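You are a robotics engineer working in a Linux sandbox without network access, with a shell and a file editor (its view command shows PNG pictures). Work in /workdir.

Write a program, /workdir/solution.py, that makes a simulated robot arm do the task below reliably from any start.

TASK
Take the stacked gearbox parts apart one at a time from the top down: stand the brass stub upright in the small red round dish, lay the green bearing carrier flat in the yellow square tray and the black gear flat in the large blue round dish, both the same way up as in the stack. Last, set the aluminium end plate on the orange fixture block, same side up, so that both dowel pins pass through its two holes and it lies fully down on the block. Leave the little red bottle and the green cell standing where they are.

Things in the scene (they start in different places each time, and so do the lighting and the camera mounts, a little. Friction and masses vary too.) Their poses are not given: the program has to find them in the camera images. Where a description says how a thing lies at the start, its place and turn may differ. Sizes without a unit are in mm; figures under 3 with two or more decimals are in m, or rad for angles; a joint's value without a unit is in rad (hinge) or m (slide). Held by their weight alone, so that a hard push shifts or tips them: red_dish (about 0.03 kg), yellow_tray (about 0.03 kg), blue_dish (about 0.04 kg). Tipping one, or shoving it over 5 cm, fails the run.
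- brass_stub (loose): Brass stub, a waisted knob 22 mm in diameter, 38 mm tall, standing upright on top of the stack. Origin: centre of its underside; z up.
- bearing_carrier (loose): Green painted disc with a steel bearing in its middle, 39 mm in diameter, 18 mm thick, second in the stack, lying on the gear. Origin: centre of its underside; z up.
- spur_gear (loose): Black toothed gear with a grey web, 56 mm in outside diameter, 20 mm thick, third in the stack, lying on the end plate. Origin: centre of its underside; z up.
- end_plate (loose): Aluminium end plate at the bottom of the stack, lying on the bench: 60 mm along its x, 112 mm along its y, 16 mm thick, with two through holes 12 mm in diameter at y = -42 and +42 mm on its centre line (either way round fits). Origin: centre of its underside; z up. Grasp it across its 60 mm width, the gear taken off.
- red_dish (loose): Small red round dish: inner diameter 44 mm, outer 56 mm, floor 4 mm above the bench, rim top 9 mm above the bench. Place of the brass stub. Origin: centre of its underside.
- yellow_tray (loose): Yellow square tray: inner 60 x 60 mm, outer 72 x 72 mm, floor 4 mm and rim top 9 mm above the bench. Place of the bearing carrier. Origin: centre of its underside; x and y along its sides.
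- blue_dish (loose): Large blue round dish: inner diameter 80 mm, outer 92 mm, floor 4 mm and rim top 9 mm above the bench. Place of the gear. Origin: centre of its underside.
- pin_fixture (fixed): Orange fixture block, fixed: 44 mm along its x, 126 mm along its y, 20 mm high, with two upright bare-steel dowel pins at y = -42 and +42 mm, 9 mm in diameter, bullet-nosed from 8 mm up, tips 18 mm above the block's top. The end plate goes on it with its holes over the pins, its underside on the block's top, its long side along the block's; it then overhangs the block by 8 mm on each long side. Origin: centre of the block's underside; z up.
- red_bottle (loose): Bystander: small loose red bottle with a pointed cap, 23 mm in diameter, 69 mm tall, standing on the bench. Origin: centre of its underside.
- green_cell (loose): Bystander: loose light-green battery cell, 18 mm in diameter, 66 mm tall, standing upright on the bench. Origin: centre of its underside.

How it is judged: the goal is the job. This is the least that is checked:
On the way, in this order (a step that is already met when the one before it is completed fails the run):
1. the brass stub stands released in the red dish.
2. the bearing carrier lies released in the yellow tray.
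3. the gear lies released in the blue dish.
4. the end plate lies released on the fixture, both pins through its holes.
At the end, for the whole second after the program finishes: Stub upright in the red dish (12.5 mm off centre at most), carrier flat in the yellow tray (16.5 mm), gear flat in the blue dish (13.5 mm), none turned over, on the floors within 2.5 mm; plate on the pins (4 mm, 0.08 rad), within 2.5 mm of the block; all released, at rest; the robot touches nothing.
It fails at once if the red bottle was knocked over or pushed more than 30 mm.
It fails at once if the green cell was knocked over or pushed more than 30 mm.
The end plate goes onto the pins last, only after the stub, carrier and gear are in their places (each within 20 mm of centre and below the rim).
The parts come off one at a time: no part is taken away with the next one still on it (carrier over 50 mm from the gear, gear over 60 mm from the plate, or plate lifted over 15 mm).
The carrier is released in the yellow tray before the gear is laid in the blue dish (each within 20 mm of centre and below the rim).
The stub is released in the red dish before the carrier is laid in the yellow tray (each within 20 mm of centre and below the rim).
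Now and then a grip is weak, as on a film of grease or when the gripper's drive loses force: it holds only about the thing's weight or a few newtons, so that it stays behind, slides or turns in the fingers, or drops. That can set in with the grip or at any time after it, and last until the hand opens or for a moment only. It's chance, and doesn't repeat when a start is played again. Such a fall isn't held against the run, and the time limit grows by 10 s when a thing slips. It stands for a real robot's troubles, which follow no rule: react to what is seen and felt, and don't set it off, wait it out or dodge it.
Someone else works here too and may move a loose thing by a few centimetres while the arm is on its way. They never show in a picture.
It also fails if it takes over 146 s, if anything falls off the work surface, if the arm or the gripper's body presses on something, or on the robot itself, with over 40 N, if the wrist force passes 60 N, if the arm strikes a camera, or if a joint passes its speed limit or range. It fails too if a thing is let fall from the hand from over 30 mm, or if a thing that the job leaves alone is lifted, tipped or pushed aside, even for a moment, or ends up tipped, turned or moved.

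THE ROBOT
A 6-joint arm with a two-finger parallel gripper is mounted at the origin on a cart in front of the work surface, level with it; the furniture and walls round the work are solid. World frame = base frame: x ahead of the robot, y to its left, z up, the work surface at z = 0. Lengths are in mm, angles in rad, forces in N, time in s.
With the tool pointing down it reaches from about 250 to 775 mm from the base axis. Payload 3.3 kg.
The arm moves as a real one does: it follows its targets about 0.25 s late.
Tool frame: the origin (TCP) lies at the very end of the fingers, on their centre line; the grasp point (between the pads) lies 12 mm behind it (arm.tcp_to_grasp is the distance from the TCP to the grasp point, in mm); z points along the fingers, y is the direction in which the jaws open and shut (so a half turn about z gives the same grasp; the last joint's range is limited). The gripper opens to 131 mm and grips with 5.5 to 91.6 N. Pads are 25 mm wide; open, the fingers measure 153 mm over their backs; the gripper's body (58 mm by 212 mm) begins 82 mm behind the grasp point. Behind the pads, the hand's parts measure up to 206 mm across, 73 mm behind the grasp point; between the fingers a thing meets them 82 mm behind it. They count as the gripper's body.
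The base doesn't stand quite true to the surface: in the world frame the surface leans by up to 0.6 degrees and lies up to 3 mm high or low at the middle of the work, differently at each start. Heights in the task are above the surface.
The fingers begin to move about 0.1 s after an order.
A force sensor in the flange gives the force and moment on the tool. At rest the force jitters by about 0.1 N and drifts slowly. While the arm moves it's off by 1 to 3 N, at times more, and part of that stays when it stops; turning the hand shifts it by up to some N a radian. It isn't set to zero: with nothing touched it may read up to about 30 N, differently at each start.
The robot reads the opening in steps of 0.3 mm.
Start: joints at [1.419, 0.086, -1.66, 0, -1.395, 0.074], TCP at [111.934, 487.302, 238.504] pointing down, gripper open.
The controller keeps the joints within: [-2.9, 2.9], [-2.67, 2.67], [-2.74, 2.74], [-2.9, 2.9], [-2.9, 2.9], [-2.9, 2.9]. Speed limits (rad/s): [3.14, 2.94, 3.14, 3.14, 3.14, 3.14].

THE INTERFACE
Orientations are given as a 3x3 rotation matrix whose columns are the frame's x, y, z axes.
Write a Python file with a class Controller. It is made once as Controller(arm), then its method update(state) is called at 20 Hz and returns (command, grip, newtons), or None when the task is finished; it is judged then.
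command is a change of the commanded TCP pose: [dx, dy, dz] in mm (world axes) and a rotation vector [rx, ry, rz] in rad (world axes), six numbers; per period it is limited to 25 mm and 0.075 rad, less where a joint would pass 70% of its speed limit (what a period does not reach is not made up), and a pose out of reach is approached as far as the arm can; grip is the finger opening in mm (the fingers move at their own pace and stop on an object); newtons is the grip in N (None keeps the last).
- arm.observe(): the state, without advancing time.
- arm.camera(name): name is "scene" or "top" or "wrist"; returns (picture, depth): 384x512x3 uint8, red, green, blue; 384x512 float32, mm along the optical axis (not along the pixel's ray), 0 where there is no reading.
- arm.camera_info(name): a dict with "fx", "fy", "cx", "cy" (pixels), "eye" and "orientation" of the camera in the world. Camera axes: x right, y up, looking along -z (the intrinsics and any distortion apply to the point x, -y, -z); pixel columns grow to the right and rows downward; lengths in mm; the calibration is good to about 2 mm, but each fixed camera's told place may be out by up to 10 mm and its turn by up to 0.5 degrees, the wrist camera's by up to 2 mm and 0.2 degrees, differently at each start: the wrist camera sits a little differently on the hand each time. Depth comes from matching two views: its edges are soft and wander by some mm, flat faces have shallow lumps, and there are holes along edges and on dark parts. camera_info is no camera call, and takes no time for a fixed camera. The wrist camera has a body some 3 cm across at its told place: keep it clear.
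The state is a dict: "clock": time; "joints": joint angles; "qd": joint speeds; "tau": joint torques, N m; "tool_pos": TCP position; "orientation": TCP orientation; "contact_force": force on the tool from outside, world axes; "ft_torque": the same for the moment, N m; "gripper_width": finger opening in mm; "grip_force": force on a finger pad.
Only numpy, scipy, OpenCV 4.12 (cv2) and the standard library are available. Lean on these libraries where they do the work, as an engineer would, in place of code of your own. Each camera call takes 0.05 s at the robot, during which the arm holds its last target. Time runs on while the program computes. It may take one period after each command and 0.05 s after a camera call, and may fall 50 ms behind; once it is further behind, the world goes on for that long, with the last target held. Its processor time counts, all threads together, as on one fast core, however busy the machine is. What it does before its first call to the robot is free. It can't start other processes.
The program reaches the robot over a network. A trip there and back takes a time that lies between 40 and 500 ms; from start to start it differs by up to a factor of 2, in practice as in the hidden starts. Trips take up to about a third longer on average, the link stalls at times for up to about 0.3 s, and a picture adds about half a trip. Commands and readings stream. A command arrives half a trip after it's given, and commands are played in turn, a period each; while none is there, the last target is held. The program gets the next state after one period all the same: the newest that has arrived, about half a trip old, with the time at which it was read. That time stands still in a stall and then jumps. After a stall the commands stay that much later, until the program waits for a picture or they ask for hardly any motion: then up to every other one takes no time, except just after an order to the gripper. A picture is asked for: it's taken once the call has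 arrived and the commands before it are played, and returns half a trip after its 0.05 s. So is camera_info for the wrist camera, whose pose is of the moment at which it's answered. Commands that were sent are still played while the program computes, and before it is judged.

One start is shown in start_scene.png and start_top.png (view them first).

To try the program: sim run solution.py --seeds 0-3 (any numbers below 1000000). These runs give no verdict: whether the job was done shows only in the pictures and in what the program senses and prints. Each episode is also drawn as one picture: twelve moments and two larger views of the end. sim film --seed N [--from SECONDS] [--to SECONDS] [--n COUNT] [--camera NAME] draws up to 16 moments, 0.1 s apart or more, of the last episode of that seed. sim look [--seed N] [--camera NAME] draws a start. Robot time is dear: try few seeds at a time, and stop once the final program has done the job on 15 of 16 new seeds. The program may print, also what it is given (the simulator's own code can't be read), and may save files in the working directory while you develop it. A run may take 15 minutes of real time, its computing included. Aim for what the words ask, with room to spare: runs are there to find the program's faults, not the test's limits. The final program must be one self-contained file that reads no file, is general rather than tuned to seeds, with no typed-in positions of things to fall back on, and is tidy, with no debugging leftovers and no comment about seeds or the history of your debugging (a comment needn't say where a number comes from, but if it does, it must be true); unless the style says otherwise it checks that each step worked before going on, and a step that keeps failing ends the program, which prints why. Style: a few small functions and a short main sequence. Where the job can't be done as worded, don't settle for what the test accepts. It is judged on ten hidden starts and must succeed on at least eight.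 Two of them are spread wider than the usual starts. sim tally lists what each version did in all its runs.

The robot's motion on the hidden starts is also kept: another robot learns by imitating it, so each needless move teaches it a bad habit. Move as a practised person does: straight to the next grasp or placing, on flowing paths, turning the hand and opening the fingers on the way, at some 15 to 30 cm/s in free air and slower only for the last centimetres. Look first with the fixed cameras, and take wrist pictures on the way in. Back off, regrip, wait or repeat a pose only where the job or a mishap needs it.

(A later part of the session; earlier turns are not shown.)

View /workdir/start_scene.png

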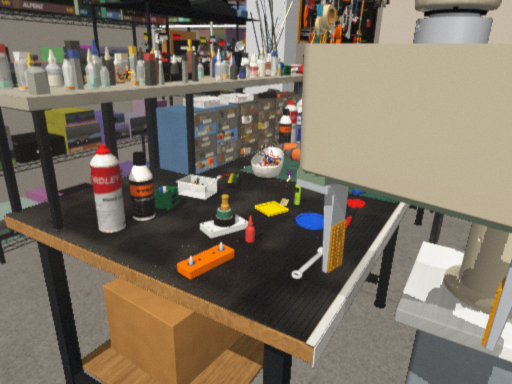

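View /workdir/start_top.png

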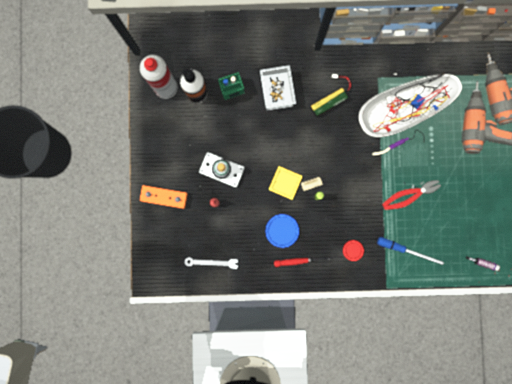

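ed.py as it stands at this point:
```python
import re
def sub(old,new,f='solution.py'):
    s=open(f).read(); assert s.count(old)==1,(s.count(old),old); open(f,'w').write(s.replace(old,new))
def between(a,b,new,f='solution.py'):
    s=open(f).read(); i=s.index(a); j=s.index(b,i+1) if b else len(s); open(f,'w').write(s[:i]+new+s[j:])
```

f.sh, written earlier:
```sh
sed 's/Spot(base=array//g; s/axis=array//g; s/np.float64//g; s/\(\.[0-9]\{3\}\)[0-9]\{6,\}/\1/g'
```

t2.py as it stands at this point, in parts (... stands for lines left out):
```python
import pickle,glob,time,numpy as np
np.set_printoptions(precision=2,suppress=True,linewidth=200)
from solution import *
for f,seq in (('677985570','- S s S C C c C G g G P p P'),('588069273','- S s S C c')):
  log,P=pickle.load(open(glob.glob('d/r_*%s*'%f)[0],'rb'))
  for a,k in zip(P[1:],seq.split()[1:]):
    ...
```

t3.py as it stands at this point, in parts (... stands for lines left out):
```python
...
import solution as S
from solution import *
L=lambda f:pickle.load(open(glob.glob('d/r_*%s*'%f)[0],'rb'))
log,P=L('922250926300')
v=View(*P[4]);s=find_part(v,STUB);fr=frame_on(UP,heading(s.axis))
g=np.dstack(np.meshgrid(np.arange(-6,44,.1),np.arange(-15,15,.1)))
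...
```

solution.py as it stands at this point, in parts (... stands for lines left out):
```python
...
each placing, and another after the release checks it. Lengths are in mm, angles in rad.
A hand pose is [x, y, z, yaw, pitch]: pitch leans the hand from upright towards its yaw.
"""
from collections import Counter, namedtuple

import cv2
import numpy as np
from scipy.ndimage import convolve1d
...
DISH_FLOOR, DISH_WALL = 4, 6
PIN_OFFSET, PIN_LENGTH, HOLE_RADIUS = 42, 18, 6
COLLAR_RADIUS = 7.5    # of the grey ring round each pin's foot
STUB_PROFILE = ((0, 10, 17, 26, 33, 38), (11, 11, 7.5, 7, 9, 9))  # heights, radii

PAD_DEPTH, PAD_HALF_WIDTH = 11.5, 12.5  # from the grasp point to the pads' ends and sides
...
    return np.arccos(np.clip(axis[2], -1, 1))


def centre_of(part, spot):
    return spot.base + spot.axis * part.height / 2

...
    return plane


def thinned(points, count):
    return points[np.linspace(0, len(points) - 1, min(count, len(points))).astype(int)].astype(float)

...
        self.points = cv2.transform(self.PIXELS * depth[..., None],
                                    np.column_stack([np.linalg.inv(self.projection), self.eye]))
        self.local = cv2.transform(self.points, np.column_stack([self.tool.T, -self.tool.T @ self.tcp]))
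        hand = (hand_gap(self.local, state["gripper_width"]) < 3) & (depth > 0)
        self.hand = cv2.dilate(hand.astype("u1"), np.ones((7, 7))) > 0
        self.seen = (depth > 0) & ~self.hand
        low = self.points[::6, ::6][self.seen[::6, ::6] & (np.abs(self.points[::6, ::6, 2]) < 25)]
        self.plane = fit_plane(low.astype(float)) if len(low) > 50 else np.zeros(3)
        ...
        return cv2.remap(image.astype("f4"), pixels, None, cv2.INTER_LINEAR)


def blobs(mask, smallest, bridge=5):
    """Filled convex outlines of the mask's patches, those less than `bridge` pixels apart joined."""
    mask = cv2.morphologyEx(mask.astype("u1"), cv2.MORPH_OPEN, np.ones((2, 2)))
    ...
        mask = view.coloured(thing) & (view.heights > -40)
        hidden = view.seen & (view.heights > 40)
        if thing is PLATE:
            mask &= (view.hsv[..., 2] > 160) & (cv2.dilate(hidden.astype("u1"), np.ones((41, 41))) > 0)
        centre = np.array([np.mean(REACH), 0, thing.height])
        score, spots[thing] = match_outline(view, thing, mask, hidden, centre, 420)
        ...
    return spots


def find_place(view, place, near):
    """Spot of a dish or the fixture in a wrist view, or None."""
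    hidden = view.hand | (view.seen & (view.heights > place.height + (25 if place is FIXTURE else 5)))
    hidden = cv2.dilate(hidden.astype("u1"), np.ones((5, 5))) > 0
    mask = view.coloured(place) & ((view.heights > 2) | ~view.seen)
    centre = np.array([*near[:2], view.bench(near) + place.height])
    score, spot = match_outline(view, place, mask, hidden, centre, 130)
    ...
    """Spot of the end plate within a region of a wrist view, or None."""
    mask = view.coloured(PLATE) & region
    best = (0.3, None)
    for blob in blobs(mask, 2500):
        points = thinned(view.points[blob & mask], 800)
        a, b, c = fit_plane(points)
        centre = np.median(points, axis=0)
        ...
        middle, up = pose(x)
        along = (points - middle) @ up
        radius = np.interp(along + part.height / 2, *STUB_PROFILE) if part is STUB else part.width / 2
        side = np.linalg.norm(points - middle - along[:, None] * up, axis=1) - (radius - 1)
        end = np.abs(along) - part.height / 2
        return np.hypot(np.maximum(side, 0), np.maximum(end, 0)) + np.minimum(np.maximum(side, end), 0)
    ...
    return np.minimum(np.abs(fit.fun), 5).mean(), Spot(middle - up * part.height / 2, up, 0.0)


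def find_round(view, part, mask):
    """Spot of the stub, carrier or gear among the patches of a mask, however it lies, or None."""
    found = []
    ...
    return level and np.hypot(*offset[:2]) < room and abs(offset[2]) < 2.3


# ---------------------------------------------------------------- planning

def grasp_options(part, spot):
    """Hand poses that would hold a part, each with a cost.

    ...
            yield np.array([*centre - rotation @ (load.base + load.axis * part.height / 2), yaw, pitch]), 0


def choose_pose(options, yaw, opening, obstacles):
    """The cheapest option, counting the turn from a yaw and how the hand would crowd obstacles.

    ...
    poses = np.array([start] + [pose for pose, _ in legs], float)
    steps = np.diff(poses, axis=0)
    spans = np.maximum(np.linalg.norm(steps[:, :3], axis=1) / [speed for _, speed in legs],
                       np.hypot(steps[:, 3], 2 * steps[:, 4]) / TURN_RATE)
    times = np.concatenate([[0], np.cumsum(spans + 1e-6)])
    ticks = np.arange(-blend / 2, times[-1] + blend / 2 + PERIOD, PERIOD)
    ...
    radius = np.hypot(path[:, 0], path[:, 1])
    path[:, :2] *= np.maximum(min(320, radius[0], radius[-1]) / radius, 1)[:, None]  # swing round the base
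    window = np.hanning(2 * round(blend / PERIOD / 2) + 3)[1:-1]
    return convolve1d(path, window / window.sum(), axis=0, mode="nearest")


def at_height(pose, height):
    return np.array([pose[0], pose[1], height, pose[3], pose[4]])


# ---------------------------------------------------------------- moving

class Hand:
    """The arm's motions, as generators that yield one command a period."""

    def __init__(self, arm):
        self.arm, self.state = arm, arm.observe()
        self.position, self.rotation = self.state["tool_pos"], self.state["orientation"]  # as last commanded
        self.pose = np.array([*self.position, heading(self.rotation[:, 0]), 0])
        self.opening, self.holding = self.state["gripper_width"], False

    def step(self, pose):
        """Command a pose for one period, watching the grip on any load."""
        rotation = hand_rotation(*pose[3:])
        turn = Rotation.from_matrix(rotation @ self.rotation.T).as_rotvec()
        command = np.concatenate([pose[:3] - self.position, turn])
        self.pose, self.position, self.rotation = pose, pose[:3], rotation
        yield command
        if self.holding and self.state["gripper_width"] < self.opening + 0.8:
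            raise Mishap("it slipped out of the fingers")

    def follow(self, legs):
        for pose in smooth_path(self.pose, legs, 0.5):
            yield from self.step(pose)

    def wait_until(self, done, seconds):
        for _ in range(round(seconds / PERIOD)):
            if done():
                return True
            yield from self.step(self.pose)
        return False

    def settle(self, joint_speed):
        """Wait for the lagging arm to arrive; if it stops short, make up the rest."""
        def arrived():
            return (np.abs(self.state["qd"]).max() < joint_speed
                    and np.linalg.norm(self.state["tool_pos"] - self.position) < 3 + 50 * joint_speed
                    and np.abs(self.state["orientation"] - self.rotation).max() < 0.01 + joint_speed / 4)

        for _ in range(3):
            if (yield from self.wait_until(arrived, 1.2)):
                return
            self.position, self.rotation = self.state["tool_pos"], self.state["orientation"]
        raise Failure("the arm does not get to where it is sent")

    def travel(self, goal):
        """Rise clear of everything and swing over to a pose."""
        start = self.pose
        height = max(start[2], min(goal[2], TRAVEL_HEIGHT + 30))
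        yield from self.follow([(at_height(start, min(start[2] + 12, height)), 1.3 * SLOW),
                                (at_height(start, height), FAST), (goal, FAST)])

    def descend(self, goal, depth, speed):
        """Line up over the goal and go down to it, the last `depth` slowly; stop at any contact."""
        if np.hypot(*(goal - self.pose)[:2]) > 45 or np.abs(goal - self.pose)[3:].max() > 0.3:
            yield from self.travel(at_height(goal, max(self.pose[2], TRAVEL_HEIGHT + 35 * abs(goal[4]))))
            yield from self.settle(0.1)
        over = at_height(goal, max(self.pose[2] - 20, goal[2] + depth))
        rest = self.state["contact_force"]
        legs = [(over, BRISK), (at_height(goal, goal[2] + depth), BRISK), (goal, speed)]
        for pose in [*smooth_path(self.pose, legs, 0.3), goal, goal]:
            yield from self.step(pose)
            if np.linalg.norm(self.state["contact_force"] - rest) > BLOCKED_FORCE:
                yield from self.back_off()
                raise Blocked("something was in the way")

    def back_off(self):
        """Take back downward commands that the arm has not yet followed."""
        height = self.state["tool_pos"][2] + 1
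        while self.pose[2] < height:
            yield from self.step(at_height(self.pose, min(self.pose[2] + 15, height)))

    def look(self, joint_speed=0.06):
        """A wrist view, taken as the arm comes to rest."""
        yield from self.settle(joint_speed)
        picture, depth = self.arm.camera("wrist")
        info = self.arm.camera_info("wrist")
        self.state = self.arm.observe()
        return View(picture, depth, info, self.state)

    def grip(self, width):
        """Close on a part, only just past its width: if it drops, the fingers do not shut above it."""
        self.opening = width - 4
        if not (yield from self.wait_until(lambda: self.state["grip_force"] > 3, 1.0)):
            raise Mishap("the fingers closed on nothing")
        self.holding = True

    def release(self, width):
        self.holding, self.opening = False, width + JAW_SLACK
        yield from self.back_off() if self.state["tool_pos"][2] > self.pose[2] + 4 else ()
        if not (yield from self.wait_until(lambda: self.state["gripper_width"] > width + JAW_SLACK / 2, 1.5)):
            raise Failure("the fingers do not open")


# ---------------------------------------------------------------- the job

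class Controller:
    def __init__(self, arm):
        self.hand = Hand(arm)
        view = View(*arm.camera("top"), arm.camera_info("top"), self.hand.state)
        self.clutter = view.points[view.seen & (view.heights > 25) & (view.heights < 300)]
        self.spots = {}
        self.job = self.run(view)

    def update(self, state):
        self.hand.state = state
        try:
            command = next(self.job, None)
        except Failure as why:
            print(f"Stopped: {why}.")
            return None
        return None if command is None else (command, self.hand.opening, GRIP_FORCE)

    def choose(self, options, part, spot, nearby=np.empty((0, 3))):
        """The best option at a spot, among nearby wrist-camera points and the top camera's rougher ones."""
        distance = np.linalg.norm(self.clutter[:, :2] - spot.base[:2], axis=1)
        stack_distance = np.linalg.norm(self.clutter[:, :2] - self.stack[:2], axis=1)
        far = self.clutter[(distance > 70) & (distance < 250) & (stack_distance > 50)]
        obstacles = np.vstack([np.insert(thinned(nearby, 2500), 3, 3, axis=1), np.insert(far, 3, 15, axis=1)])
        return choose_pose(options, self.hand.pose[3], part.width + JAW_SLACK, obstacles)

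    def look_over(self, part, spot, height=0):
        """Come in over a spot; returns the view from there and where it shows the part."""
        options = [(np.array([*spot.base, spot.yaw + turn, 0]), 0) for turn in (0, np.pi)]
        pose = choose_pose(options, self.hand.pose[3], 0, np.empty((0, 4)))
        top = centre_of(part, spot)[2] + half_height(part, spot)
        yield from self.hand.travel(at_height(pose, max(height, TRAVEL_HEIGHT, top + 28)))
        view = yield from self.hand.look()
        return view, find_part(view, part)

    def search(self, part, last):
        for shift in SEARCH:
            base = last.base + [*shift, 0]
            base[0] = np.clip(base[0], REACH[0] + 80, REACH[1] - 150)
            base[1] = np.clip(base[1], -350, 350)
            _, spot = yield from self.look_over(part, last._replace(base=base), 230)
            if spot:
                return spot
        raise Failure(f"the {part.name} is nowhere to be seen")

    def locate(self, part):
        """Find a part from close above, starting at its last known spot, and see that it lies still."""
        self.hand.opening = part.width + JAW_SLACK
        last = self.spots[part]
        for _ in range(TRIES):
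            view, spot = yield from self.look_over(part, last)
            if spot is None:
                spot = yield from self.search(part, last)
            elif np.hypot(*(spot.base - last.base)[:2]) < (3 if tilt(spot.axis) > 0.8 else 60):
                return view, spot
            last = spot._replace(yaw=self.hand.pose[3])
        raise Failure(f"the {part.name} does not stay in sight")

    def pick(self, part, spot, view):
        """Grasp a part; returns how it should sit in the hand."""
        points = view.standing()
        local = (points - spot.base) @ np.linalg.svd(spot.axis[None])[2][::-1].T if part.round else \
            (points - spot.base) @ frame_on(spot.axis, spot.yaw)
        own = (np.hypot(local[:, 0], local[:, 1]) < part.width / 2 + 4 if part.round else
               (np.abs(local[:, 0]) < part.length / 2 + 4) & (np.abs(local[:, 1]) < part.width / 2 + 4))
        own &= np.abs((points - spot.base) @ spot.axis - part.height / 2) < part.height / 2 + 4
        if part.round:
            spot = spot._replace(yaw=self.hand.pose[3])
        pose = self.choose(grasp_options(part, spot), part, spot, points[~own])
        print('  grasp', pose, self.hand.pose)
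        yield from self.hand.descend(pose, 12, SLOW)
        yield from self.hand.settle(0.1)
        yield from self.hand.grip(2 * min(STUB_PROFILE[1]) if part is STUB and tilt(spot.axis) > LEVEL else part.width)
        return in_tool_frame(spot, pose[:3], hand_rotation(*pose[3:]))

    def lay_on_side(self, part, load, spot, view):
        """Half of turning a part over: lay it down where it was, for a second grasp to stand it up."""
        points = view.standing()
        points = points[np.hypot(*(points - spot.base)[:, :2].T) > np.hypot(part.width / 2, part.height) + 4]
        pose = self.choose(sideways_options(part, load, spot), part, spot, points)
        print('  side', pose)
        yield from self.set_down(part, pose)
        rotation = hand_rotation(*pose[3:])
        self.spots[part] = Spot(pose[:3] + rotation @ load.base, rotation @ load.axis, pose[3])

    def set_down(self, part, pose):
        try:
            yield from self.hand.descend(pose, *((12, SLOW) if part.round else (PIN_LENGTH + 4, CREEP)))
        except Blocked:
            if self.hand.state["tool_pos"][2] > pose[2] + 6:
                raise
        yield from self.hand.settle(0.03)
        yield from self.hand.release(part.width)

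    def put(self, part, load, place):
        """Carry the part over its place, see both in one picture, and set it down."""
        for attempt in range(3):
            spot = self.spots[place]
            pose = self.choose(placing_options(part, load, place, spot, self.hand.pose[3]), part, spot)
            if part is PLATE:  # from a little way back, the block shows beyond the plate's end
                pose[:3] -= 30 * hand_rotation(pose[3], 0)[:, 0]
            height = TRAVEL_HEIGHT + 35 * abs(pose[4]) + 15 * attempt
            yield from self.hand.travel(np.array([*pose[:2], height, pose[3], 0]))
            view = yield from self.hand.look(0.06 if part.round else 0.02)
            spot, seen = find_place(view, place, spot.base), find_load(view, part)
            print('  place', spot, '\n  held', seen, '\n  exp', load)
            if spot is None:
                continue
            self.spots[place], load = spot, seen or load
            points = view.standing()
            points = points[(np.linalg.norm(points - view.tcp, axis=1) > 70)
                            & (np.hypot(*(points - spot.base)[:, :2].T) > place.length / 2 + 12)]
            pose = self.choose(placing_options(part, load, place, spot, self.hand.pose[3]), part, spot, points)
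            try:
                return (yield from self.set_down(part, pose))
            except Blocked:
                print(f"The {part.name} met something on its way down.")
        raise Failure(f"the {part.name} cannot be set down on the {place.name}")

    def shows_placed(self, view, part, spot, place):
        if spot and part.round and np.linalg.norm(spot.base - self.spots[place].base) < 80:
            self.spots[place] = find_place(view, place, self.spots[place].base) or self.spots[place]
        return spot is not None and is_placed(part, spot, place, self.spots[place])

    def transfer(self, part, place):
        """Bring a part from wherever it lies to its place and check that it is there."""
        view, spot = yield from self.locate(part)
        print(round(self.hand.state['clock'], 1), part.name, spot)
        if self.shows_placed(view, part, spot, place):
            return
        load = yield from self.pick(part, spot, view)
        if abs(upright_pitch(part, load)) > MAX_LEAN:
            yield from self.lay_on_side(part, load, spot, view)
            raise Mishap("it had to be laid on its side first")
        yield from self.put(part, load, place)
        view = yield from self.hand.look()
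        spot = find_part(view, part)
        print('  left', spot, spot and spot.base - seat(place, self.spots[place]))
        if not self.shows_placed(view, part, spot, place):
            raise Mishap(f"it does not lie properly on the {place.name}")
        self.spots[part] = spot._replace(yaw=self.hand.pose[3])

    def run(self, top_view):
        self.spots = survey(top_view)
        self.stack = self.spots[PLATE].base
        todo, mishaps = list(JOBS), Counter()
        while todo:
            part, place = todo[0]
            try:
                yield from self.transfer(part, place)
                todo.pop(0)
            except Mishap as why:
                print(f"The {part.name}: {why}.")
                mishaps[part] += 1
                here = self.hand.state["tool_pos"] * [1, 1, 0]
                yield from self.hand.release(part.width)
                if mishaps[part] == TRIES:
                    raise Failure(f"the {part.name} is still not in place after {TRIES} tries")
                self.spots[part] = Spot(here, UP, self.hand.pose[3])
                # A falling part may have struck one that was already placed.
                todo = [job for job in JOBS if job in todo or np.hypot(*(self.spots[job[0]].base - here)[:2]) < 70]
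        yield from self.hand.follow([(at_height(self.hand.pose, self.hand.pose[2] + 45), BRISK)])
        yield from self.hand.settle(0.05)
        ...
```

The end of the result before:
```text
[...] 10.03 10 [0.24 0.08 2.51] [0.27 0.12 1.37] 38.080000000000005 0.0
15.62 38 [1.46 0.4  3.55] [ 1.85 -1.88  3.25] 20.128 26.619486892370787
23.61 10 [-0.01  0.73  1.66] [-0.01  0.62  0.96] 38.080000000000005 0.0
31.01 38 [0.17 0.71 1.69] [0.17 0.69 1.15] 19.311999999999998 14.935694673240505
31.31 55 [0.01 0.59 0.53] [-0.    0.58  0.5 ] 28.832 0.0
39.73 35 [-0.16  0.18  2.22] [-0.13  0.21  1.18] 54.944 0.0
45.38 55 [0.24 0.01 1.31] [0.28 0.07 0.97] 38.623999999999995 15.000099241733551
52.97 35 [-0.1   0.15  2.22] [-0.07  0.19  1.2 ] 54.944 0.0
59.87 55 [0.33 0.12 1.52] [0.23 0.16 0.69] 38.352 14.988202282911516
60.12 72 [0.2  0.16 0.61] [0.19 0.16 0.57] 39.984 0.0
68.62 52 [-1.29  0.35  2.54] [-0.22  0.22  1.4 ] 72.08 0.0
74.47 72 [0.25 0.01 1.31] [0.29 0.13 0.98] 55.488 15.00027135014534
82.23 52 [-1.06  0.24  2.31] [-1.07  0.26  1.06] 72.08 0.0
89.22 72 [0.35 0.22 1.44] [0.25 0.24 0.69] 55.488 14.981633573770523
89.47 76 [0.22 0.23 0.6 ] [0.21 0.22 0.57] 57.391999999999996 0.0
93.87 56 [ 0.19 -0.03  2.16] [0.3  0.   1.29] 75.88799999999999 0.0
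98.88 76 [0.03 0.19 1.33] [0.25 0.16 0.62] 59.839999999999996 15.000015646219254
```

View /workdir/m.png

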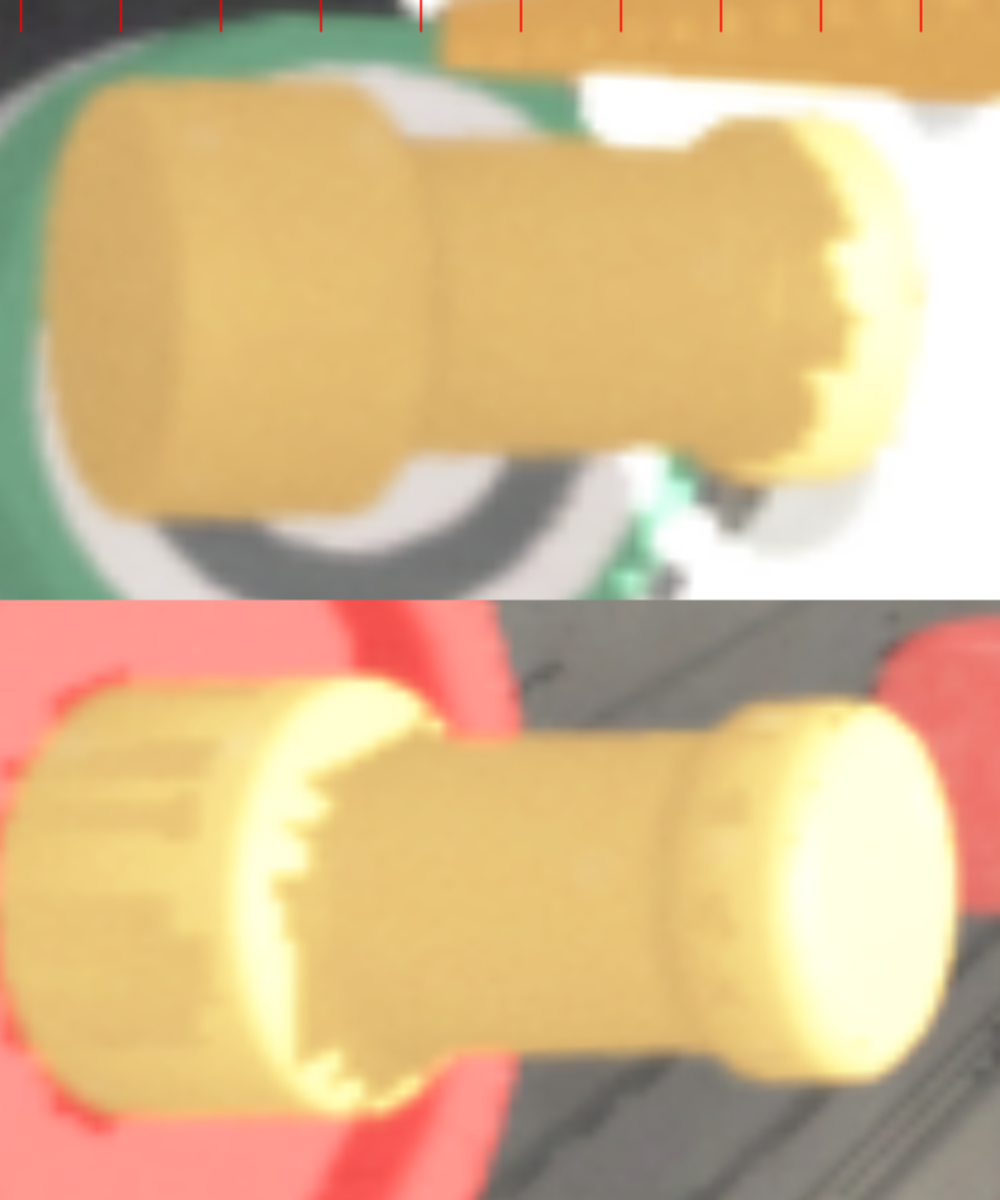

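```bash
cd /workdir; python3 - <<'E'
from ed import *
sub("STUB_PROFILE = ((0, 10, 17, 26, 33, 38), (11, 11, 7.5, 7, 9, 9))  # heights, radii","STUB_PROFILE = ((13, 14.5, 29, 31), (11, 7.8, 7.8, 9.3))  # heights and radii: foot, waist, head")
sub("(radius - 1)","(radius - 0.5)")
sub('''            mask &= (view.hsv[..., 2] > 160) & (cv2.dilate(hidden.astype("u1"), np.ones((41, 41))) > 0)''',
'''            stack_top = view.seen & (view.heights > 58) & (view.heights < 110) & in_reach(view.points)
            mask &= (view.hsv[..., 2] > 160) & grown(stack_top, 30)''')
sub('''def thinned(''','''def grown(mask, pixels):
    return cv2.dilate(mask.astype("u1"), np.ones((2 * pixels + 1,) * 2)) > 0


def shrunk(mask, pixels):
    return ~grown(~mask, pixels)


def thinned(''')
sub('''        hand = (hand_gap(self.local, state["gripper_width"]) < 3) & (depth > 0)
        self.hand = cv2.dilate(hand.astype("u1"), np.ones((7, 7))) > 0
''','''        self.hand = grown((hand_gap(self.local, state["gripper_width"]) < 3) & (depth > 0), 3)
''')
sub('''    hidden = view.hand | (view.seen & (view.heights > place.height + (25 if place is FIXTURE else 5)))
    hidden = cv2.dilate(hidden.astype("u1"), np.ones((5, 5))) > 0
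''','''    ceiling = place.height + 5 + (PIN_LENGTH if place is FIXTURE else 0)
    hidden = grown(view.hand | (view.seen & (view.heights > ceiling)), 2)
''')
between('def find_round','def seat','''def shows_top_face(view, part, spot):
    """Whether the face at a disc's axis end is its top, with the steel bearing or the pale web."""
    flat = np.linalg.svd(spot.axis[None])[2][1:]
    angles = np.radians(np.arange(0, 360, 10))
    circle = np.column_stack([np.cos(angles), np.sin(angles)]) @ flat

    def median(image, radii):
        points = spot.base + part.height * spot.axis + np.multiply.outer(radii, circle)
        return np.median(view.sample(image, points))

    if part is CARRIER:
        return median(view.coloured(CARRIER), [4, 8, 12]) < 0.5
    return median(view.hsv[..., 2], [9, 18]) > 1.3 * median(view.hsv[..., 2], [23.5, 24.5])


def right_way_round(view, part, spot):
    """A disc's spot with its axis pointing to its top: its shape is alike either way."""
    other = Spot(spot.base + part.height * spot.axis, -spot.axis, spot.yaw)
    if spot.axis @ (view.eye - spot.base) < 0:
        spot, other = other, spot
    return spot if shows_top_face(view, part, spot) else other


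def fit_patch(view, part, patch):
    """Misfit and spot of a round part on a patch of the view, or None if the patch is no such part."""
    points = thinned(view.points[shrunk(patch, 2) & view.seen & (view.heights > 11)], 300)
    if len(points) < 50 or part is STUB and np.percentile(view.hsv[patch, 0], 25) > 27:  # the cell is greener
        return None
    middle, top = points.mean(axis=0), np.percentile(points[:, 2], 90)
    extent = 2 * np.percentile(distance_from(middle, points), 95)
    if not (0.62 * part.width < extent < 1.2 * np.hypot(part.width, part.height) and in_reach(middle, 15)):
        return None
    crown = points[points[:, 2] > top - 3].mean(axis=0)
    fits = [fit_round(part, points, crown - UP * part.height / 2, UP)]
    if fits[0][0] > 0.75 or tilt(fits[0][1].axis) > 0.2 or part is STUB and extent > 26:
        centre = np.array([*middle[:2], top - part.width / 2])
        fits += [fit_round(part, points, centre, np.array([np.cos(a), np.sin(a), 0]))
                 for a in np.radians(np.arange(0, 360, 60))]
    misfit, spot = min(fits, key=lambda fit: fit[0])
    if misfit > 1.1 or lowest_point(part, spot) < view.bench(spot.base) - 5:
        return None
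    return misfit, spot if part is STUB else right_way_round(view, part, spot)


def find_round(view, part, mask):
    """Spot of the stub, carrier or gear among the patches of a mask, however it lies, or None."""
    fits = [fit_patch(view, part, patch) for patch in patches(mask, 120, 21 if part is CARRIER else 5)]
    return min(filter(None, fits), key=lambda fit: fit[0] + distance_from(view.tcp, fit[1].base) / 300,
               default=(None, None))[1]


def find_part(view, part):
    """Spot of a part that lies in a wrist view, or None."""
    region = view.seen & (view.heights > (PLATE.height + 2 if part is GEAR else 11))
    if part is STUB:  # a corner of the fixture can pass for a toppled stub
        region &= ~grown(shrunk(np.abs(view.heights - FIXTURE.height) < 1.5, 6), 9)
    return find_plate(view, region) if part is PLATE else find_round(view, part, region & view.coloured(part))


def find_load(view, part):
    """Spot of the held part in the tool frame, or None."""
    x, y, z = cv2.split(view.local)
    region = view.seen & (np.abs(x) < part.length / 2 + 30) & (np.abs(y) < part.width / 2 + 8) & (np.abs(z + 15) < 40)
    spot = find_plate(view, region) if part is PLATE else find_round(view, part, region)
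    return spot and in_tool_frame(spot, view.tcp, view.tool)


# ---------------------------------------------------------------- planning

''')
s=open('solution.py').read()
i=s.rindex('# ---------------------------------------------------------------- planning\n\n'); s=s[:i]+s[i:].split('\n\n',1)[1]
s=s.replace('def blobs(','def patches(').replace('''for blob in blobs(mask, 2500):
        points = thinned(view.points[blob & mask], 800)''','''for patch in patches(mask, 2500):
        points = thinned(view.points[patch & mask], 800)''')
open('solution.py','w').write(s)
sub('''def centre_of(''','''def distance_from(point, points):
    """Distance along the bench."""
    return np.hypot(points[..., 0] - point[0], points[..., 1] - point[1])


def in_tool_frame(spot, tcp, rotation):
    return Spot((spot.base - tcp) @ rotation, spot.axis @ rotation, spot.yaw - heading(rotation[:, 0]))


def belongs_to(part, spot, points):
    """Which points lie on a part, give or take the camera's error."""
    offsets = points - centre_of(part, spot)
    along = offsets @ spot.axis
    if part.round:
        within = np.linalg.norm(offsets - along[:, None] * spot.axis, axis=1) < part.width / 2 + 4
    else:
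        flat = np.abs(offsets @ frame_on(spot.axis, spot.yaw)[:, :2])
        within = (flat < [part.length / 2 + 4, part.width / 2 + 4]).all(axis=1)
    return within & (np.abs(along) < part.height / 2 + 4)


def centre_of(''')
between('def grasp_options','def choose_pose','''def grasp_pose(part, spot, yaw, pitch, skew):
    """The pose that holds a part with the hand `skew` off its axis, pads clear of what it lies on."""
    along = min(part.height / 2, 12)
    if skew < MAX_LEAN:  # high enough on the part for the pads to clear the dish's rim later
        along = (TIP_HEIGHT if part.round else 4.5) + PAD_DEPTH * np.cos(skew) + PAD_HALF_WIDTH * np.sin(skew)
    tip = spot.base + along * spot.axis + PAD_DEPTH * hand_rotation(yaw, pitch)[:, 2]
    return pads_above(np.array([*tip, yaw, pitch]), lowest_point(part, spot) + 3.5)


def pads_above(pose, floor):
    return at_height(pose, max(pose[2], floor + PAD_HALF_WIDTH * abs(np.sin(pose[4]))))


def at_height(pose, height):
    return np.array([pose[0], pose[1], height, pose[3], pose[4]])


def grasp_options(part, spot, yaw):
    """Hand poses that would hold a part, each with a cost.

    On a toppled part the hand leans towards its top, so that leaning back stands it up.
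    """
    if tilt(spot.axis) < LEVEL:
        spot = spot._replace(axis=UP)
    else:
        yaw = heading(spot.axis)
    for yaw in yaw + np.radians(np.arange(0, 360, 15)) if part.round else (spot.yaw, spot.yaw + np.pi):
        ahead, across, downward = spot.axis @ hand_rotation(yaw, 0)
        if part.round and abs(across) > 0.3:
            continue
        lean = np.arctan2(ahead, -downward)
        for pitch in {np.clip(lean, -most, most) for most in (0, 0.62, 0.79, 0.95)}:
            skew = abs(lean - pitch)
            pose = grasp_pose(part, spot, yaw, pitch, skew)
            cost = 2 * min(skew, 1.6) ** 2 + pitch ** 2 + 5 * abs(across) + 3 * (skew > MAX_LEAN) + 20 * (skew > 2.6)
            yield pose, cost
            yield at_height(pose, pose[2] + 3), cost + 1


def upright_pitch(part, load):
    """The hand's pitch at which its load is upright; a slight tilt does not count."""
    pitch = np.arctan2(-load.axis[0], -load.axis[2])
    return pitch if abs(pitch) * part.length / 2 > 1.6 else 0.0


def placing_options(part, load, place, spot, yaw):
    """Hand poses that would seat the load in its place, each with a cost."""
    pitch = upright_pitch(part, load)
    turns = np.radians(np.arange(0, 360, 30 if part.round else 180))
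    for yaw in (yaw if part.round else spot.yaw - load.yaw) + turns:
        yield np.array([*seat(place, spot) - hand_rotation(yaw, pitch) @ load.base, yaw, pitch]), 0


def sideways_options(part, load, spot):
    """Hand poses that would lay the load on its side at a spot, within reach of a leaning grasp."""
    upright = upright_pitch(part, load)
    pitch = np.clip(upright - np.copysign(np.pi / 2, upright), -MAX_LEAN, MAX_LEAN)
    floor = lowest_point(part, spot)
    centre = np.array([*centre_of(part, spot)[:2], floor + part.width / 2 + 1])
    for yaw in np.radians(np.arange(0, 360, 20)):
        rotation = hand_rotation(yaw, pitch)
        top = heading(rotation @ load.axis)
        if any(arm_allows([*centre, top + turn * np.pi, -0.9 if turn else 0.9]) for turn in (-1, 0, 1)):
            yield pads_above(np.array([*centre - rotation @ centre_of(part, load), yaw, pitch]), floor + 3), 0


''')
sub("np.hypot(steps[:, 3], 2 * steps[:, 4])","np.hypot(steps[:, 3], 1.4 * steps[:, 4])")
sub('''mode="nearest")


def at_height(pose, height):
    return np.array([pose[0], pose[1], height, pose[3], pose[4]])
''','''mode="nearest")
''')
between('# ---------------------------------------------------------------- moving',None,'''# ---------------------------------------------------------------- moving

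class Hand:
    """The arm's motions, as generators that yield one command a period."""

    def __init__(self, arm):
        self.arm, self.state = arm, arm.observe()
        self.position, self.rotation = self.state["tool_pos"], self.state["orientation"]  # as last commanded
        self.pose = np.array([*self.position, heading(self.rotation[:, 0]), 0])
        self.opening, self.holding = self.state["gripper_width"], False

    def step(self, pose):
        """Command a pose for one period, watching the grip on any load."""
        rotation = hand_rotation(*pose[3:])
        turn = Rotation.from_matrix(rotation @ self.rotation.T).as_rotvec()
        command = np.concatenate([pose[:3] - self.position, turn])
        self.pose, self.position, self.rotation = pose, pose[:3], rotation
        yield command
        if self.holding and self.state["gripper_width"] < self.opening + 0.8:
            raise Mishap("it slipped out of the fingers")

    def follow(self, legs, blend=0.5):
        for pose in smooth_path(self.pose, legs, blend):
            yield from self.step(pose)

    def wait_until(self, done, seconds):
        for _ in range(round(seconds / PERIOD)):
            if done():
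                return True
            yield from self.step(self.pose)
        return False

    def settle(self, joint_speed):
        """Wait for the lagging arm to arrive; if it stops short, make up the rest."""
        def arrived():
            return (np.abs(self.state["qd"]).max() < joint_speed
                    and np.linalg.norm(self.state["tool_pos"] - self.position) < 3 + 50 * joint_speed
                    and np.abs(self.state["orientation"] - self.rotation).max() < 0.01 + joint_speed / 4)

        for _ in range(3):
            if (yield from self.wait_until(arrived, 1.5)):
                return
            self.position, self.rotation = self.state["tool_pos"], self.state["orientation"]
        raise Failure("the arm does not get to where it is sent")

    def guarded(self, motion):
        """Run a motion, backing off at any contact."""
        free = self.state["contact_force"]
        for command in motion:
            yield command
            if np.linalg.norm(self.state["contact_force"] - free) > BLOCKED_FORCE:
                yield from self.back_off()
                raise Blocked("something was in the way")

    def back_off(self):
        """Take back downward commands that the arm has not yet followed."""
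        height = self.state["tool_pos"][2] + 1
        while self.pose[2] < height - 2:
            yield from self.step(at_height(self.pose, min(self.pose[2] + 15, height)))

    def travel(self, goal):
        """Rise clear of everything, gently at first, and swing over to a pose."""
        start, legs = self.pose, []
        if start[2] < TRAVEL_HEIGHT - 1:
            height = max(min(goal[2], TRAVEL_HEIGHT + 30), start[2] + 55)
            legs = [(at_height(start, start[2] + 12), 1.3 * SLOW), (at_height(start, height), FAST)]
        yield from self.follow([*legs, (goal, FAST)])

    def descend(self, goal, depth, speed, joint_speed):
        """Line up over the goal and go down to it, the last `depth` slowly."""
        if distance_from(goal, self.pose) > 45 or np.abs(goal - self.pose)[3:].max() > 0.3:
            yield from self.travel(at_height(goal, max(self.pose[2], TRAVEL_HEIGHT + 35 * abs(goal[4]))))
            yield from self.settle(0.1)
        over = at_height(goal, max(self.pose[2] - 20, goal[2] + depth))
        legs = [(over, BRISK), (at_height(goal, goal[2] + depth), BRISK), (goal, speed)]
        yield from self.guarded(chain(self.follow(legs, 0.3), self.settle(joint_speed)))

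    def look(self, joint_speed=0.06):
        """A wrist view, taken as the arm comes to rest."""
        yield from self.settle(joint_speed)
        picture, depth = self.arm.camera("wrist")
        info = self.arm.camera_info("wrist")
        self.state = self.arm.observe()
        return View(picture, depth, info, self.state)

    def grip(self, width):
        """Close on a part, only just past its width: if it drops, the fingers do not shut above it."""
        self.opening = width - 4
        if not (yield from self.wait_until(lambda: self.state["grip_force"] > 3, 1.2)):
            raise Mishap("the fingers closed on nothing")
        self.holding = True

    def release(self, width):
        self.holding, self.opening = False, width + JAW_SLACK
        yield from self.back_off()
        if not (yield from self.wait_until(lambda: self.state["gripper_width"] > width + JAW_SLACK / 2, 1.5)):
            raise Failure("the fingers do not open")


# ---------------------------------------------------------------- the job

class Controller:
    def __init__(self, arm):
        self.hand = Hand(arm)
        self.spots = {}       # last known, by thing
        self.clutter = None   # tall points seen from the top camera, the stack left out
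        self.job = self.run(arm)

    def update(self, state):
        self.hand.state = state
        try:
            command = next(self.job, None)
        except Failure as why:
            print(f"Stopped: {why}.")
            return None
        return None if command is None else (command, self.hand.opening, GRIP_FORCE)

    def choose(self, options, part, spot, nearby=np.empty((0, 3))):
        """The best option at a spot, among nearby wrist-camera points and the top camera's rougher ones."""
        distance = distance_from(spot.base, self.clutter)
        far = self.clutter[(distance > 80) & (distance < 250)]
        obstacles = np.vstack([np.insert(thinned(nearby, 2500), 3, 3, axis=1), np.insert(far, 3, 15, axis=1)])
        return choose_pose(options, self.hand.pose[3], part.width + JAW_SLACK, obstacles)

    def look_over(self, part, spot, height=TRAVEL_HEIGHT):
        """Come in over a spot, if possible along its yaw; returns the view and where it shows the part."""
        options = [(np.array([*spot.base + TIP_HEIGHT * UP, spot.yaw + np.radians(turn), 0]), 2 if turn % 180 else 0)
                   for turn in range(0, 360, 30 if part.round else 180)]
        top = centre_of(part, spot)[2] + half_height(part, spot)
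        yield from self.hand.travel(at_height(self.choose(options, part, spot), max(height, top + 28)))
        view = yield from self.hand.look()
        return view, find_part(view, part)

    def search(self, part, last):
        """Look for a lost part from higher up."""
        for shift in SEARCH:
            base = np.clip(last.base + [*shift, 0], [REACH[0] + 80, -350, 0], [REACH[1] - 150, 350, 0])
            _, spot = yield from self.look_over(part, last._replace(base=base), 230)
            if spot:
                return spot
        raise Failure(f"the {part.name} is nowhere to be seen")

    def locate(self, part):
        """Find a part from close above. One on its side is seen twice, along its axis: it may be rolling."""
        self.hand.opening = part.width + JAW_SLACK
        last = self.spots[part]
        for _ in range(TRIES):
            view, spot = yield from self.look_over(part, last)
            near = spot is not None
            spot = spot or (yield from self.search(part, last))
            on_side = abs(spot.axis[2]) < 0.7
            if near and distance_from(centre_of(part, last), centre_of(part, spot)) < (3 if on_side else 60):
                return view, spot
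            last = spot._replace(yaw=heading(spot.axis) if on_side else self.hand.pose[3])
        raise Failure(f"the {part.name} does not stay in sight")

    def pick(self, part, spot, view):
        """Grasp a part; returns how it should sit in the hand."""
        points = view.standing()
        pose = self.choose(grasp_options(part, spot, self.hand.pose[3]), part, spot,
                           points[~belongs_to(part, spot, points)])
        yield from self.hand.descend(pose, 12, SLOW, 0.1)
        by_waist = part is STUB and tilt(spot.axis) > LEVEL
        yield from self.hand.grip(2 * min(STUB_PROFILE[1]) if by_waist else part.width)
        return in_tool_frame(spot, pose[:3], hand_rotation(*pose[3:]))

    def carry(self, part, load, place, extra_height):
        """Take the load over its place and look from there."""
        spot = self.spots[place]
        pose = self.choose(placing_options(part, load, place, spot, self.hand.pose[3]), part, spot)
        if part is PLATE:  # from a little way back, the block shows beyond the plate's end
            pose[:3] -= 30 * hand_rotation(pose[3], 0)[:, 0]
        yield from self.hand.travel(np.array([*pose[:2], TRAVEL_HEIGHT + 35 * abs(pose[4]) + extra_height, pose[3], 0]))
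        return (yield from self.hand.look(0.06 if part.round else 0.02))

    def set_down(self, part, options, spot, view, radius):
        """Lower the load at a spot, minding what the view shows beyond a radius, and let go."""
        points = view.standing()
        points = points[(np.linalg.norm(points - view.tcp, axis=1) > 70) & (distance_from(spot.base, points) > radius)]
        pose = self.choose(options, part, spot, points)
        try:
            yield from self.hand.descend(pose, *((12, SLOW) if part.round else (PIN_LENGTH + 4, CREEP)), 0.03)
        except Blocked:
            if self.hand.state["tool_pos"][2] > pose[2] + 6:  # any lower, it has simply touched down
                raise
        yield from self.hand.release(part.width)

    def put(self, part, load, place):
        """Set the load in its place, seeing both in one picture so that the camera's error cancels.

        Returns the load instead if it sits too far round in the hand to be stood up.
        """
        for attempt in range(3):
            if abs(upright_pitch(part, load)) > MAX_LEAN:
                return load
            view = yield from self.carry(part, load, place, 15 * attempt)
            spot, load = find_place(view, place, self.spots[place].base), find_load(view, part) or load
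            if spot and abs(upright_pitch(part, load)) <= MAX_LEAN:
                self.spots[place] = spot
                options = placing_options(part, load, place, spot, self.hand.pose[3])
                try:
                    return (yield from self.set_down(part, options, spot, view, place.length / 2 + 12))
                except Blocked:
                    print(f"The {part.name} met something on its way down.")
        raise Failure(f"the {part.name} cannot be set down on the {place.name}")

    def shows_placed(self, view, part, spot, place):
        if spot and part.round and distance_from(spot.base, self.spots[place].base) < 80:
            self.spots[place] = find_place(view, place, self.spots[place].base) or self.spots[place]
        return spot is not None and is_placed(part, spot, place, self.spots[place])

    def transfer(self, part, place):
        """Bring a part from wherever it lies to its place, and check that it is there."""
        view, spot = yield from self.locate(part)
        if not self.shows_placed(view, part, spot, place):
            load = yield from self.pick(part, spot, view)
            load = yield from self.put(part, load, place)
            if load:
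                yield from self.set_down(part, sideways_options(part, load, spot), spot, view, part.width / 2 + part.height)
                raise Mishap("it had to be laid on its side for a second grasp")
            view = yield from self.hand.look()
            spot = find_part(view, part)
            if not self.shows_placed(view, part, spot, place):
                raise Mishap(f"it does not lie properly on the {place.name}")
        self.spots[part] = spot._replace(yaw=self.hand.pose[3])

    def recover(self, part):
        """Open the hand and expect the part below it; returns that point."""
        here = np.array([*self.hand.state["tool_pos"][:2], self.spots[part].base[2]])
        yield from self.hand.release(part.width)
        self.spots[part] = Spot(here, UP, self.hand.pose[3])
        return here

    def run(self, arm):
        view = View(*arm.camera("top"), arm.camera_info("top"), self.hand.state)
        self.spots = survey(view)
        tall = view.points[view.seen & (view.heights > 25) & (view.heights < 300)]
        self.clutter = tall[distance_from(self.spots[PLATE].base, tall) > 50]
        todo, mishaps = list(JOBS), Counter()
        while todo:
            part, place = todo[0]
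            try:
                yield from self.transfer(part, place)
                todo.pop(0)
            except Mishap as why:
                print(f"The {part.name}: {why}.")
                here = yield from self.recover(part)
                mishaps[part] += 1
                if mishaps[part] == TRIES:
                    raise Failure(f"the {part.name} is still not in place after {TRIES} tries")
                # A falling part may have struck one that was already placed.
                todo = [job for job in JOBS if job in todo or distance_from(here, self.spots[job[0]].base) < 70]
        yield from self.hand.follow([(at_height(self.hand.pose, self.hand.pose[2] + 45), BRISK)])
        yield from self.hand.settle(0.05)
        print("All four parts are in place.")
''')
sub("import Counter, namedtuple\n","import Counter, namedtuple\nfrom itertools import chain\n")
E
cat >> dbg.py <<'E'
def trace(n,show):
    f=G[n]
    def w(*a):
        r=f(*a); print('  %.1f'%PICS[-1][3]['clock'],n,show(a),r); return r
    G[n]=w
for n in ('find_part','find_load','find_place'): trace(n,lambda a:a[1].name)
E
cat > t4.py <<'E'
import pickle,glob,time,numpy as np
np.set_printoptions(precision=2,suppress=True,linewidth=200)
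import solution as S
from solution import *
fr=S.fit_round;M=[]
def w(*a):
    r=fr(*a);M.append(round(r[0],2));return r
S.fit_round=w
st=S.shows_top_face
def w2(view,part,spot):
    flat = np.linalg.svd(spot.axis[None])[2][1:];a=np.radians(np.arange(0,360,10));c=np.c_[np.cos(a),np.sin(a)]@flat
    m=lambda im,r:np.median(view.sample(im,spot.base+part.height*spot.axis+np.multiply.outer(r,c)))
    if part is GEAR: M.append(('web',m(view.hsv[...,2],[9,18]).item(),m(view.hsv[...,2],[23.5,24.5]).item()))
    else: M.append(('green',view.sample(view.coloured(CARRIER),spot.base+part.height*spot.axis+np.multiply.outer([4,8,12],c)).mean().item()))
    return st(view,part,spot)
S.shows_top_face=w2
if __name__=='__main__':
 for f,seq in (('677985570','- S s S C C c C G g G P p P'),('588069273','- S s S C c'),('509949293','- S s S C c C G G g G P p P'),('922250926300','- S S S S S s S C C C C c C G G G G G g G P p P')):
  log,P=pickle.load(open(glob.glob('d/r_*%s*'%f)[0],'rb'))
  print([(k.name,x.base) for k,x in survey(View(*P[0])).items()][0])
  for a,k in zip(P[1:],seq.split()[1:]):
    v=View(*a);part=dict(S=STUB,C=CARRIER,G=GEAR,P=PLATE)[k.upper()];M.clear()
    r=find_part(v,part) if k.isupper() else find_load(v,part);print(k,r and r[:2],M)
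E
OMP_NUM_THREADS=1 python3 t4.py | sh f.sh
```

```text
('end plate', array([579.5,  34.5,   0. ]))
S (array([575.16,  37.85,  56.91]), array([0.01, 0.02, 1.  ])) [(0.42)]
s (array([-0.9 ,  0.74,  9.06]), array([ 0.01,  0.03, -1.  ])) [(0.32)]
S (array([492.07, -93.72,   6.21]), array([0.01, 0.02, 1.  ])) [(0.38)]
C (array([574.59,  38.5 ,  39.73]), array([ 0., -0.,  1.])) [(0.29), ('green', 0.0)]
C (array([569.66,  37.52,  40.11]), array([0., 0., 1.])) [(0.32), ('green', 0.0)]
c (array([0.41, 1.3 , 9.87]), array([ 0.01,  0.  , -1.  ])) [(0.32), ('green', 0.0)]
C (array([438.17, 211.95,   8.36]), array([ 0.01, -0.  ,  1.  ])) [(0.29), ('green', 0.0)]
G (array([574.9 ,  32.45,  19.5 ]), array([ 0.01, -0.  ,  1.  ])) [(0.5), ('web', 144.770, 53.928)]
g (array([0.29, 2.44, 9.81]), array([-0.,  0., -1.])) [(0.47), ('web', 144.541, 52.751)]
G (array([ 591.3 , -258.83,    5.77]), array([ 0.01, -0.01,  1.  ])) [(0.36), ('web', 137.0234375, 60.090)]
P (array([572.29,  34.64,   2.85]), array([ 0.  , -0.01,  1.  ])) []
p (array([0.64, 1.38, 6.18]), array([ 0.  ,  0.01, -1.  ])) []
P (array([687.78, -75.41,  22.74]), array([-0., -0.,  1.])) []
('end plate', array([518., 282.,   0.]))
S (array([527.63, 272.08,  53.59]), array([0.01, 0.04, 1.  ])) [(0.5)]
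s (array([-1.87,  0.11,  9.16]), array([ 0.03, -0.02, -1.  ])) [(0.33)]
S (array([555.2 ,  33.71,   3.59]), array([0.02, 0.02, 1.  ])) [(0.4)]
C (array([525.02, 271.97,  36.39]), array([0.02, 0.01, 1.  ])) [(0.34), ('green', 0.0)]
c (array([-1.75, -0.91,  9.39]), array([ 0.01,  0.02, -1.  ])) [(0.35), ('green', 0.0)]
('end plate', array([588.5,  45. ,   0. ]))
S (array([581.86,  40.4 ,  52.61]), array([0.01, 0.01, 1.  ])) [(0.59)]
s (array([-0.75,  1.18,  9.28]), array([ 0.03, -0.03, -1.  ])) [(0.34)]
S (array([630.53, -81.5 ,   2.09]), array([0.01, 0.  , 1.  ])) [(0.37)]
C (array([580.73,  40.78,  35.45]), array([-0.  ,  0.01,  1.  ])) [(0.42), ('green', 0.0)]
c (array([-1.23,  2.19,  9.26]), array([ 0.,  0., -1.])) [(0.3), ('green', 0.0)]
C (array([ 581.63, -248.79,    1.36]), array([ 0., -0.,  1.])) [(0.28), ('green', 0.0)]
G (array([581.78,  39.99,  14.91]), array([-0.01, -0.  ,  1.  ])) [(0.54), ('web', 196.99609375, 63.6875)]
G (array([577.15,  38.93,  15.31]), array([-0., -0.,  1.])) [(0.51), ('web', 196.781, 56.681)]
g (array([0.39, 1.42, 9.48]), array([-0.01, -0.01, -1.  ])) [(0.4), ('web', 238.020, 63.652)]
G (array([524.41, 158.95,   4.12]), array([ 0., -0.,  1.])) [(0.42), ('web', 239.758, 70.708)]
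P (array([580.05,  39.41,  -1.28]), array([ 0., -0.,  1.])) []
p (array([1.87, 1.19, 6.46]), array([-0.,  0., -1.])) []
P (array([419.41,  52.04,  18.89]), array([-0.  , -0.01,  1.  ])) []
('end plate', array([ 405.5, -261. ,    0. ]))
S (array([ 406.33, -253.74,   49.09]), array([0.02, 0.01, 1.  ])) [(0.48)]
S (array([ 406.05, -250.63,   48.23]), array([-0.  ,  0.01,  1.  ])) [(0.47)]
S (array([ 405.71, -251.86,   48.75]), array([0.01, 0.01, 1.  ])) [(0.46)]
S (array([ 417.95, -240.76,   60.91]), array([-0.96, -0.27, -0.04])) [(2.93), (0.88), (0.88), (0.54), (0.54), (0.54), (1.56)]
S (array([ 418.6 , -239.55,   60.62]), array([-0.95, -0.3 , -0.04])) [(3.04), (0.82), (0.82), (0.52), (0.53), (0.53), (0.82)]
s (array([ 6.38,  1.34, 13.84]), array([-0.61, -0.01, -0.79])) [(0.38), (1.98), (0.74), (1.97), (0.74), (0.38), (2.03)]
S (array([640.07, 199.6 ,   2.81]), array([-0.02, -0.  ,  1.  ])) [(0.56), (2.9), (2.11), (2.1), (2.1), (2.82), (2.87)]
C (array([ 403.18, -248.72,   31.48]), array([-0.01,  0.  ,  1.  ])) [(0.31), ('green', 0.0)]
C (array([ 403.83, -246.48,   31.87]), array([ 0.  , -0.01,  1.  ])) [(0.33), ('green', 0.0)]
C (array([ 412.62, -242.02,   50.83]), array([-0.78, -0.63,  0.01])) [(1.63), (0.32), (0.32), (0.32), (0.32), (0.32), (0.32), ('green', 1.0)]
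C (array([ 411.2 , -243.7 ,   51.18]), array([-0.79, -0.62, -0.01])) [(1.63), (0.3), (0.3), (0.3), (0.3), (0.3), (0.3), ('green', 1.0)]
c (array([-0.48,  0.51, -6.87]), array([-0.57,  0.02,  0.82])) [(0.24), (2.03), (2.06), (2.03), (2.03), (2.06), (2.03), ('green', 1.0)]
C (array([ 661.82, -144.58,   20.28]), array([ 0.01,  0.  , -1.  ])) [(0.22), ('green', 1.0)]
G (array([ 401.96, -252.96,   11.63]), array([ 0.01, -0.  ,  1.  ])) [(0.64), ('web', 177.482, 91.98828125)]
G (array([ 402.97, -249.33,   11.81]), array([-0., -0.,  1.])) [(0.54), ('web', 177.939, 115.327)]
G (array([ 404.34, -251.81,   11.6 ]), array([-0.  , -0.01,  1.  ])) [(0.54), ('web', 178.112, 100.303)]
G (array([ 413.18, -245.96,   38.97]), array([-0.77, -0.63, -0.01])) [(3.02), (0.7), (0.7), (0.7), (0.7), (0.7), (0.7), ('web', 56.037, 57.815)]
G (array([ 411.72, -248.25,   38.88]), array([-0.78, -0.62, -0.  ])) [(2.91), (0.68), (0.68), (0.68), (0.68), (0.68), (0.68), ('web', 56.029, 57.2265625)]
g (array([ 1.12,  1.49, -9.9 ]), array([-0.58,  0.02,  0.82])) [(0.33), (0.34), (0.33), (0.34), (0.34), (0.33), (0.34), ('web', 75.783, 77.9609375)]
G (array([549.15, 116.76,  22.02]), array([ 0.01,  0.  , -1.  ])) [(0.3), ('web', 137.974, 120.902)]
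P (array([ 404.83, -254.48,   -4.7 ]), array([-0.  , -0.01,  1.  ])) []
p (array([2.63, 0.84, 5.05]), array([-0.01,  0.  , -1.  ])) []
P (array([ 543.93, -131.06,   17.22]), array([-0., -0.,  1.])) []
```

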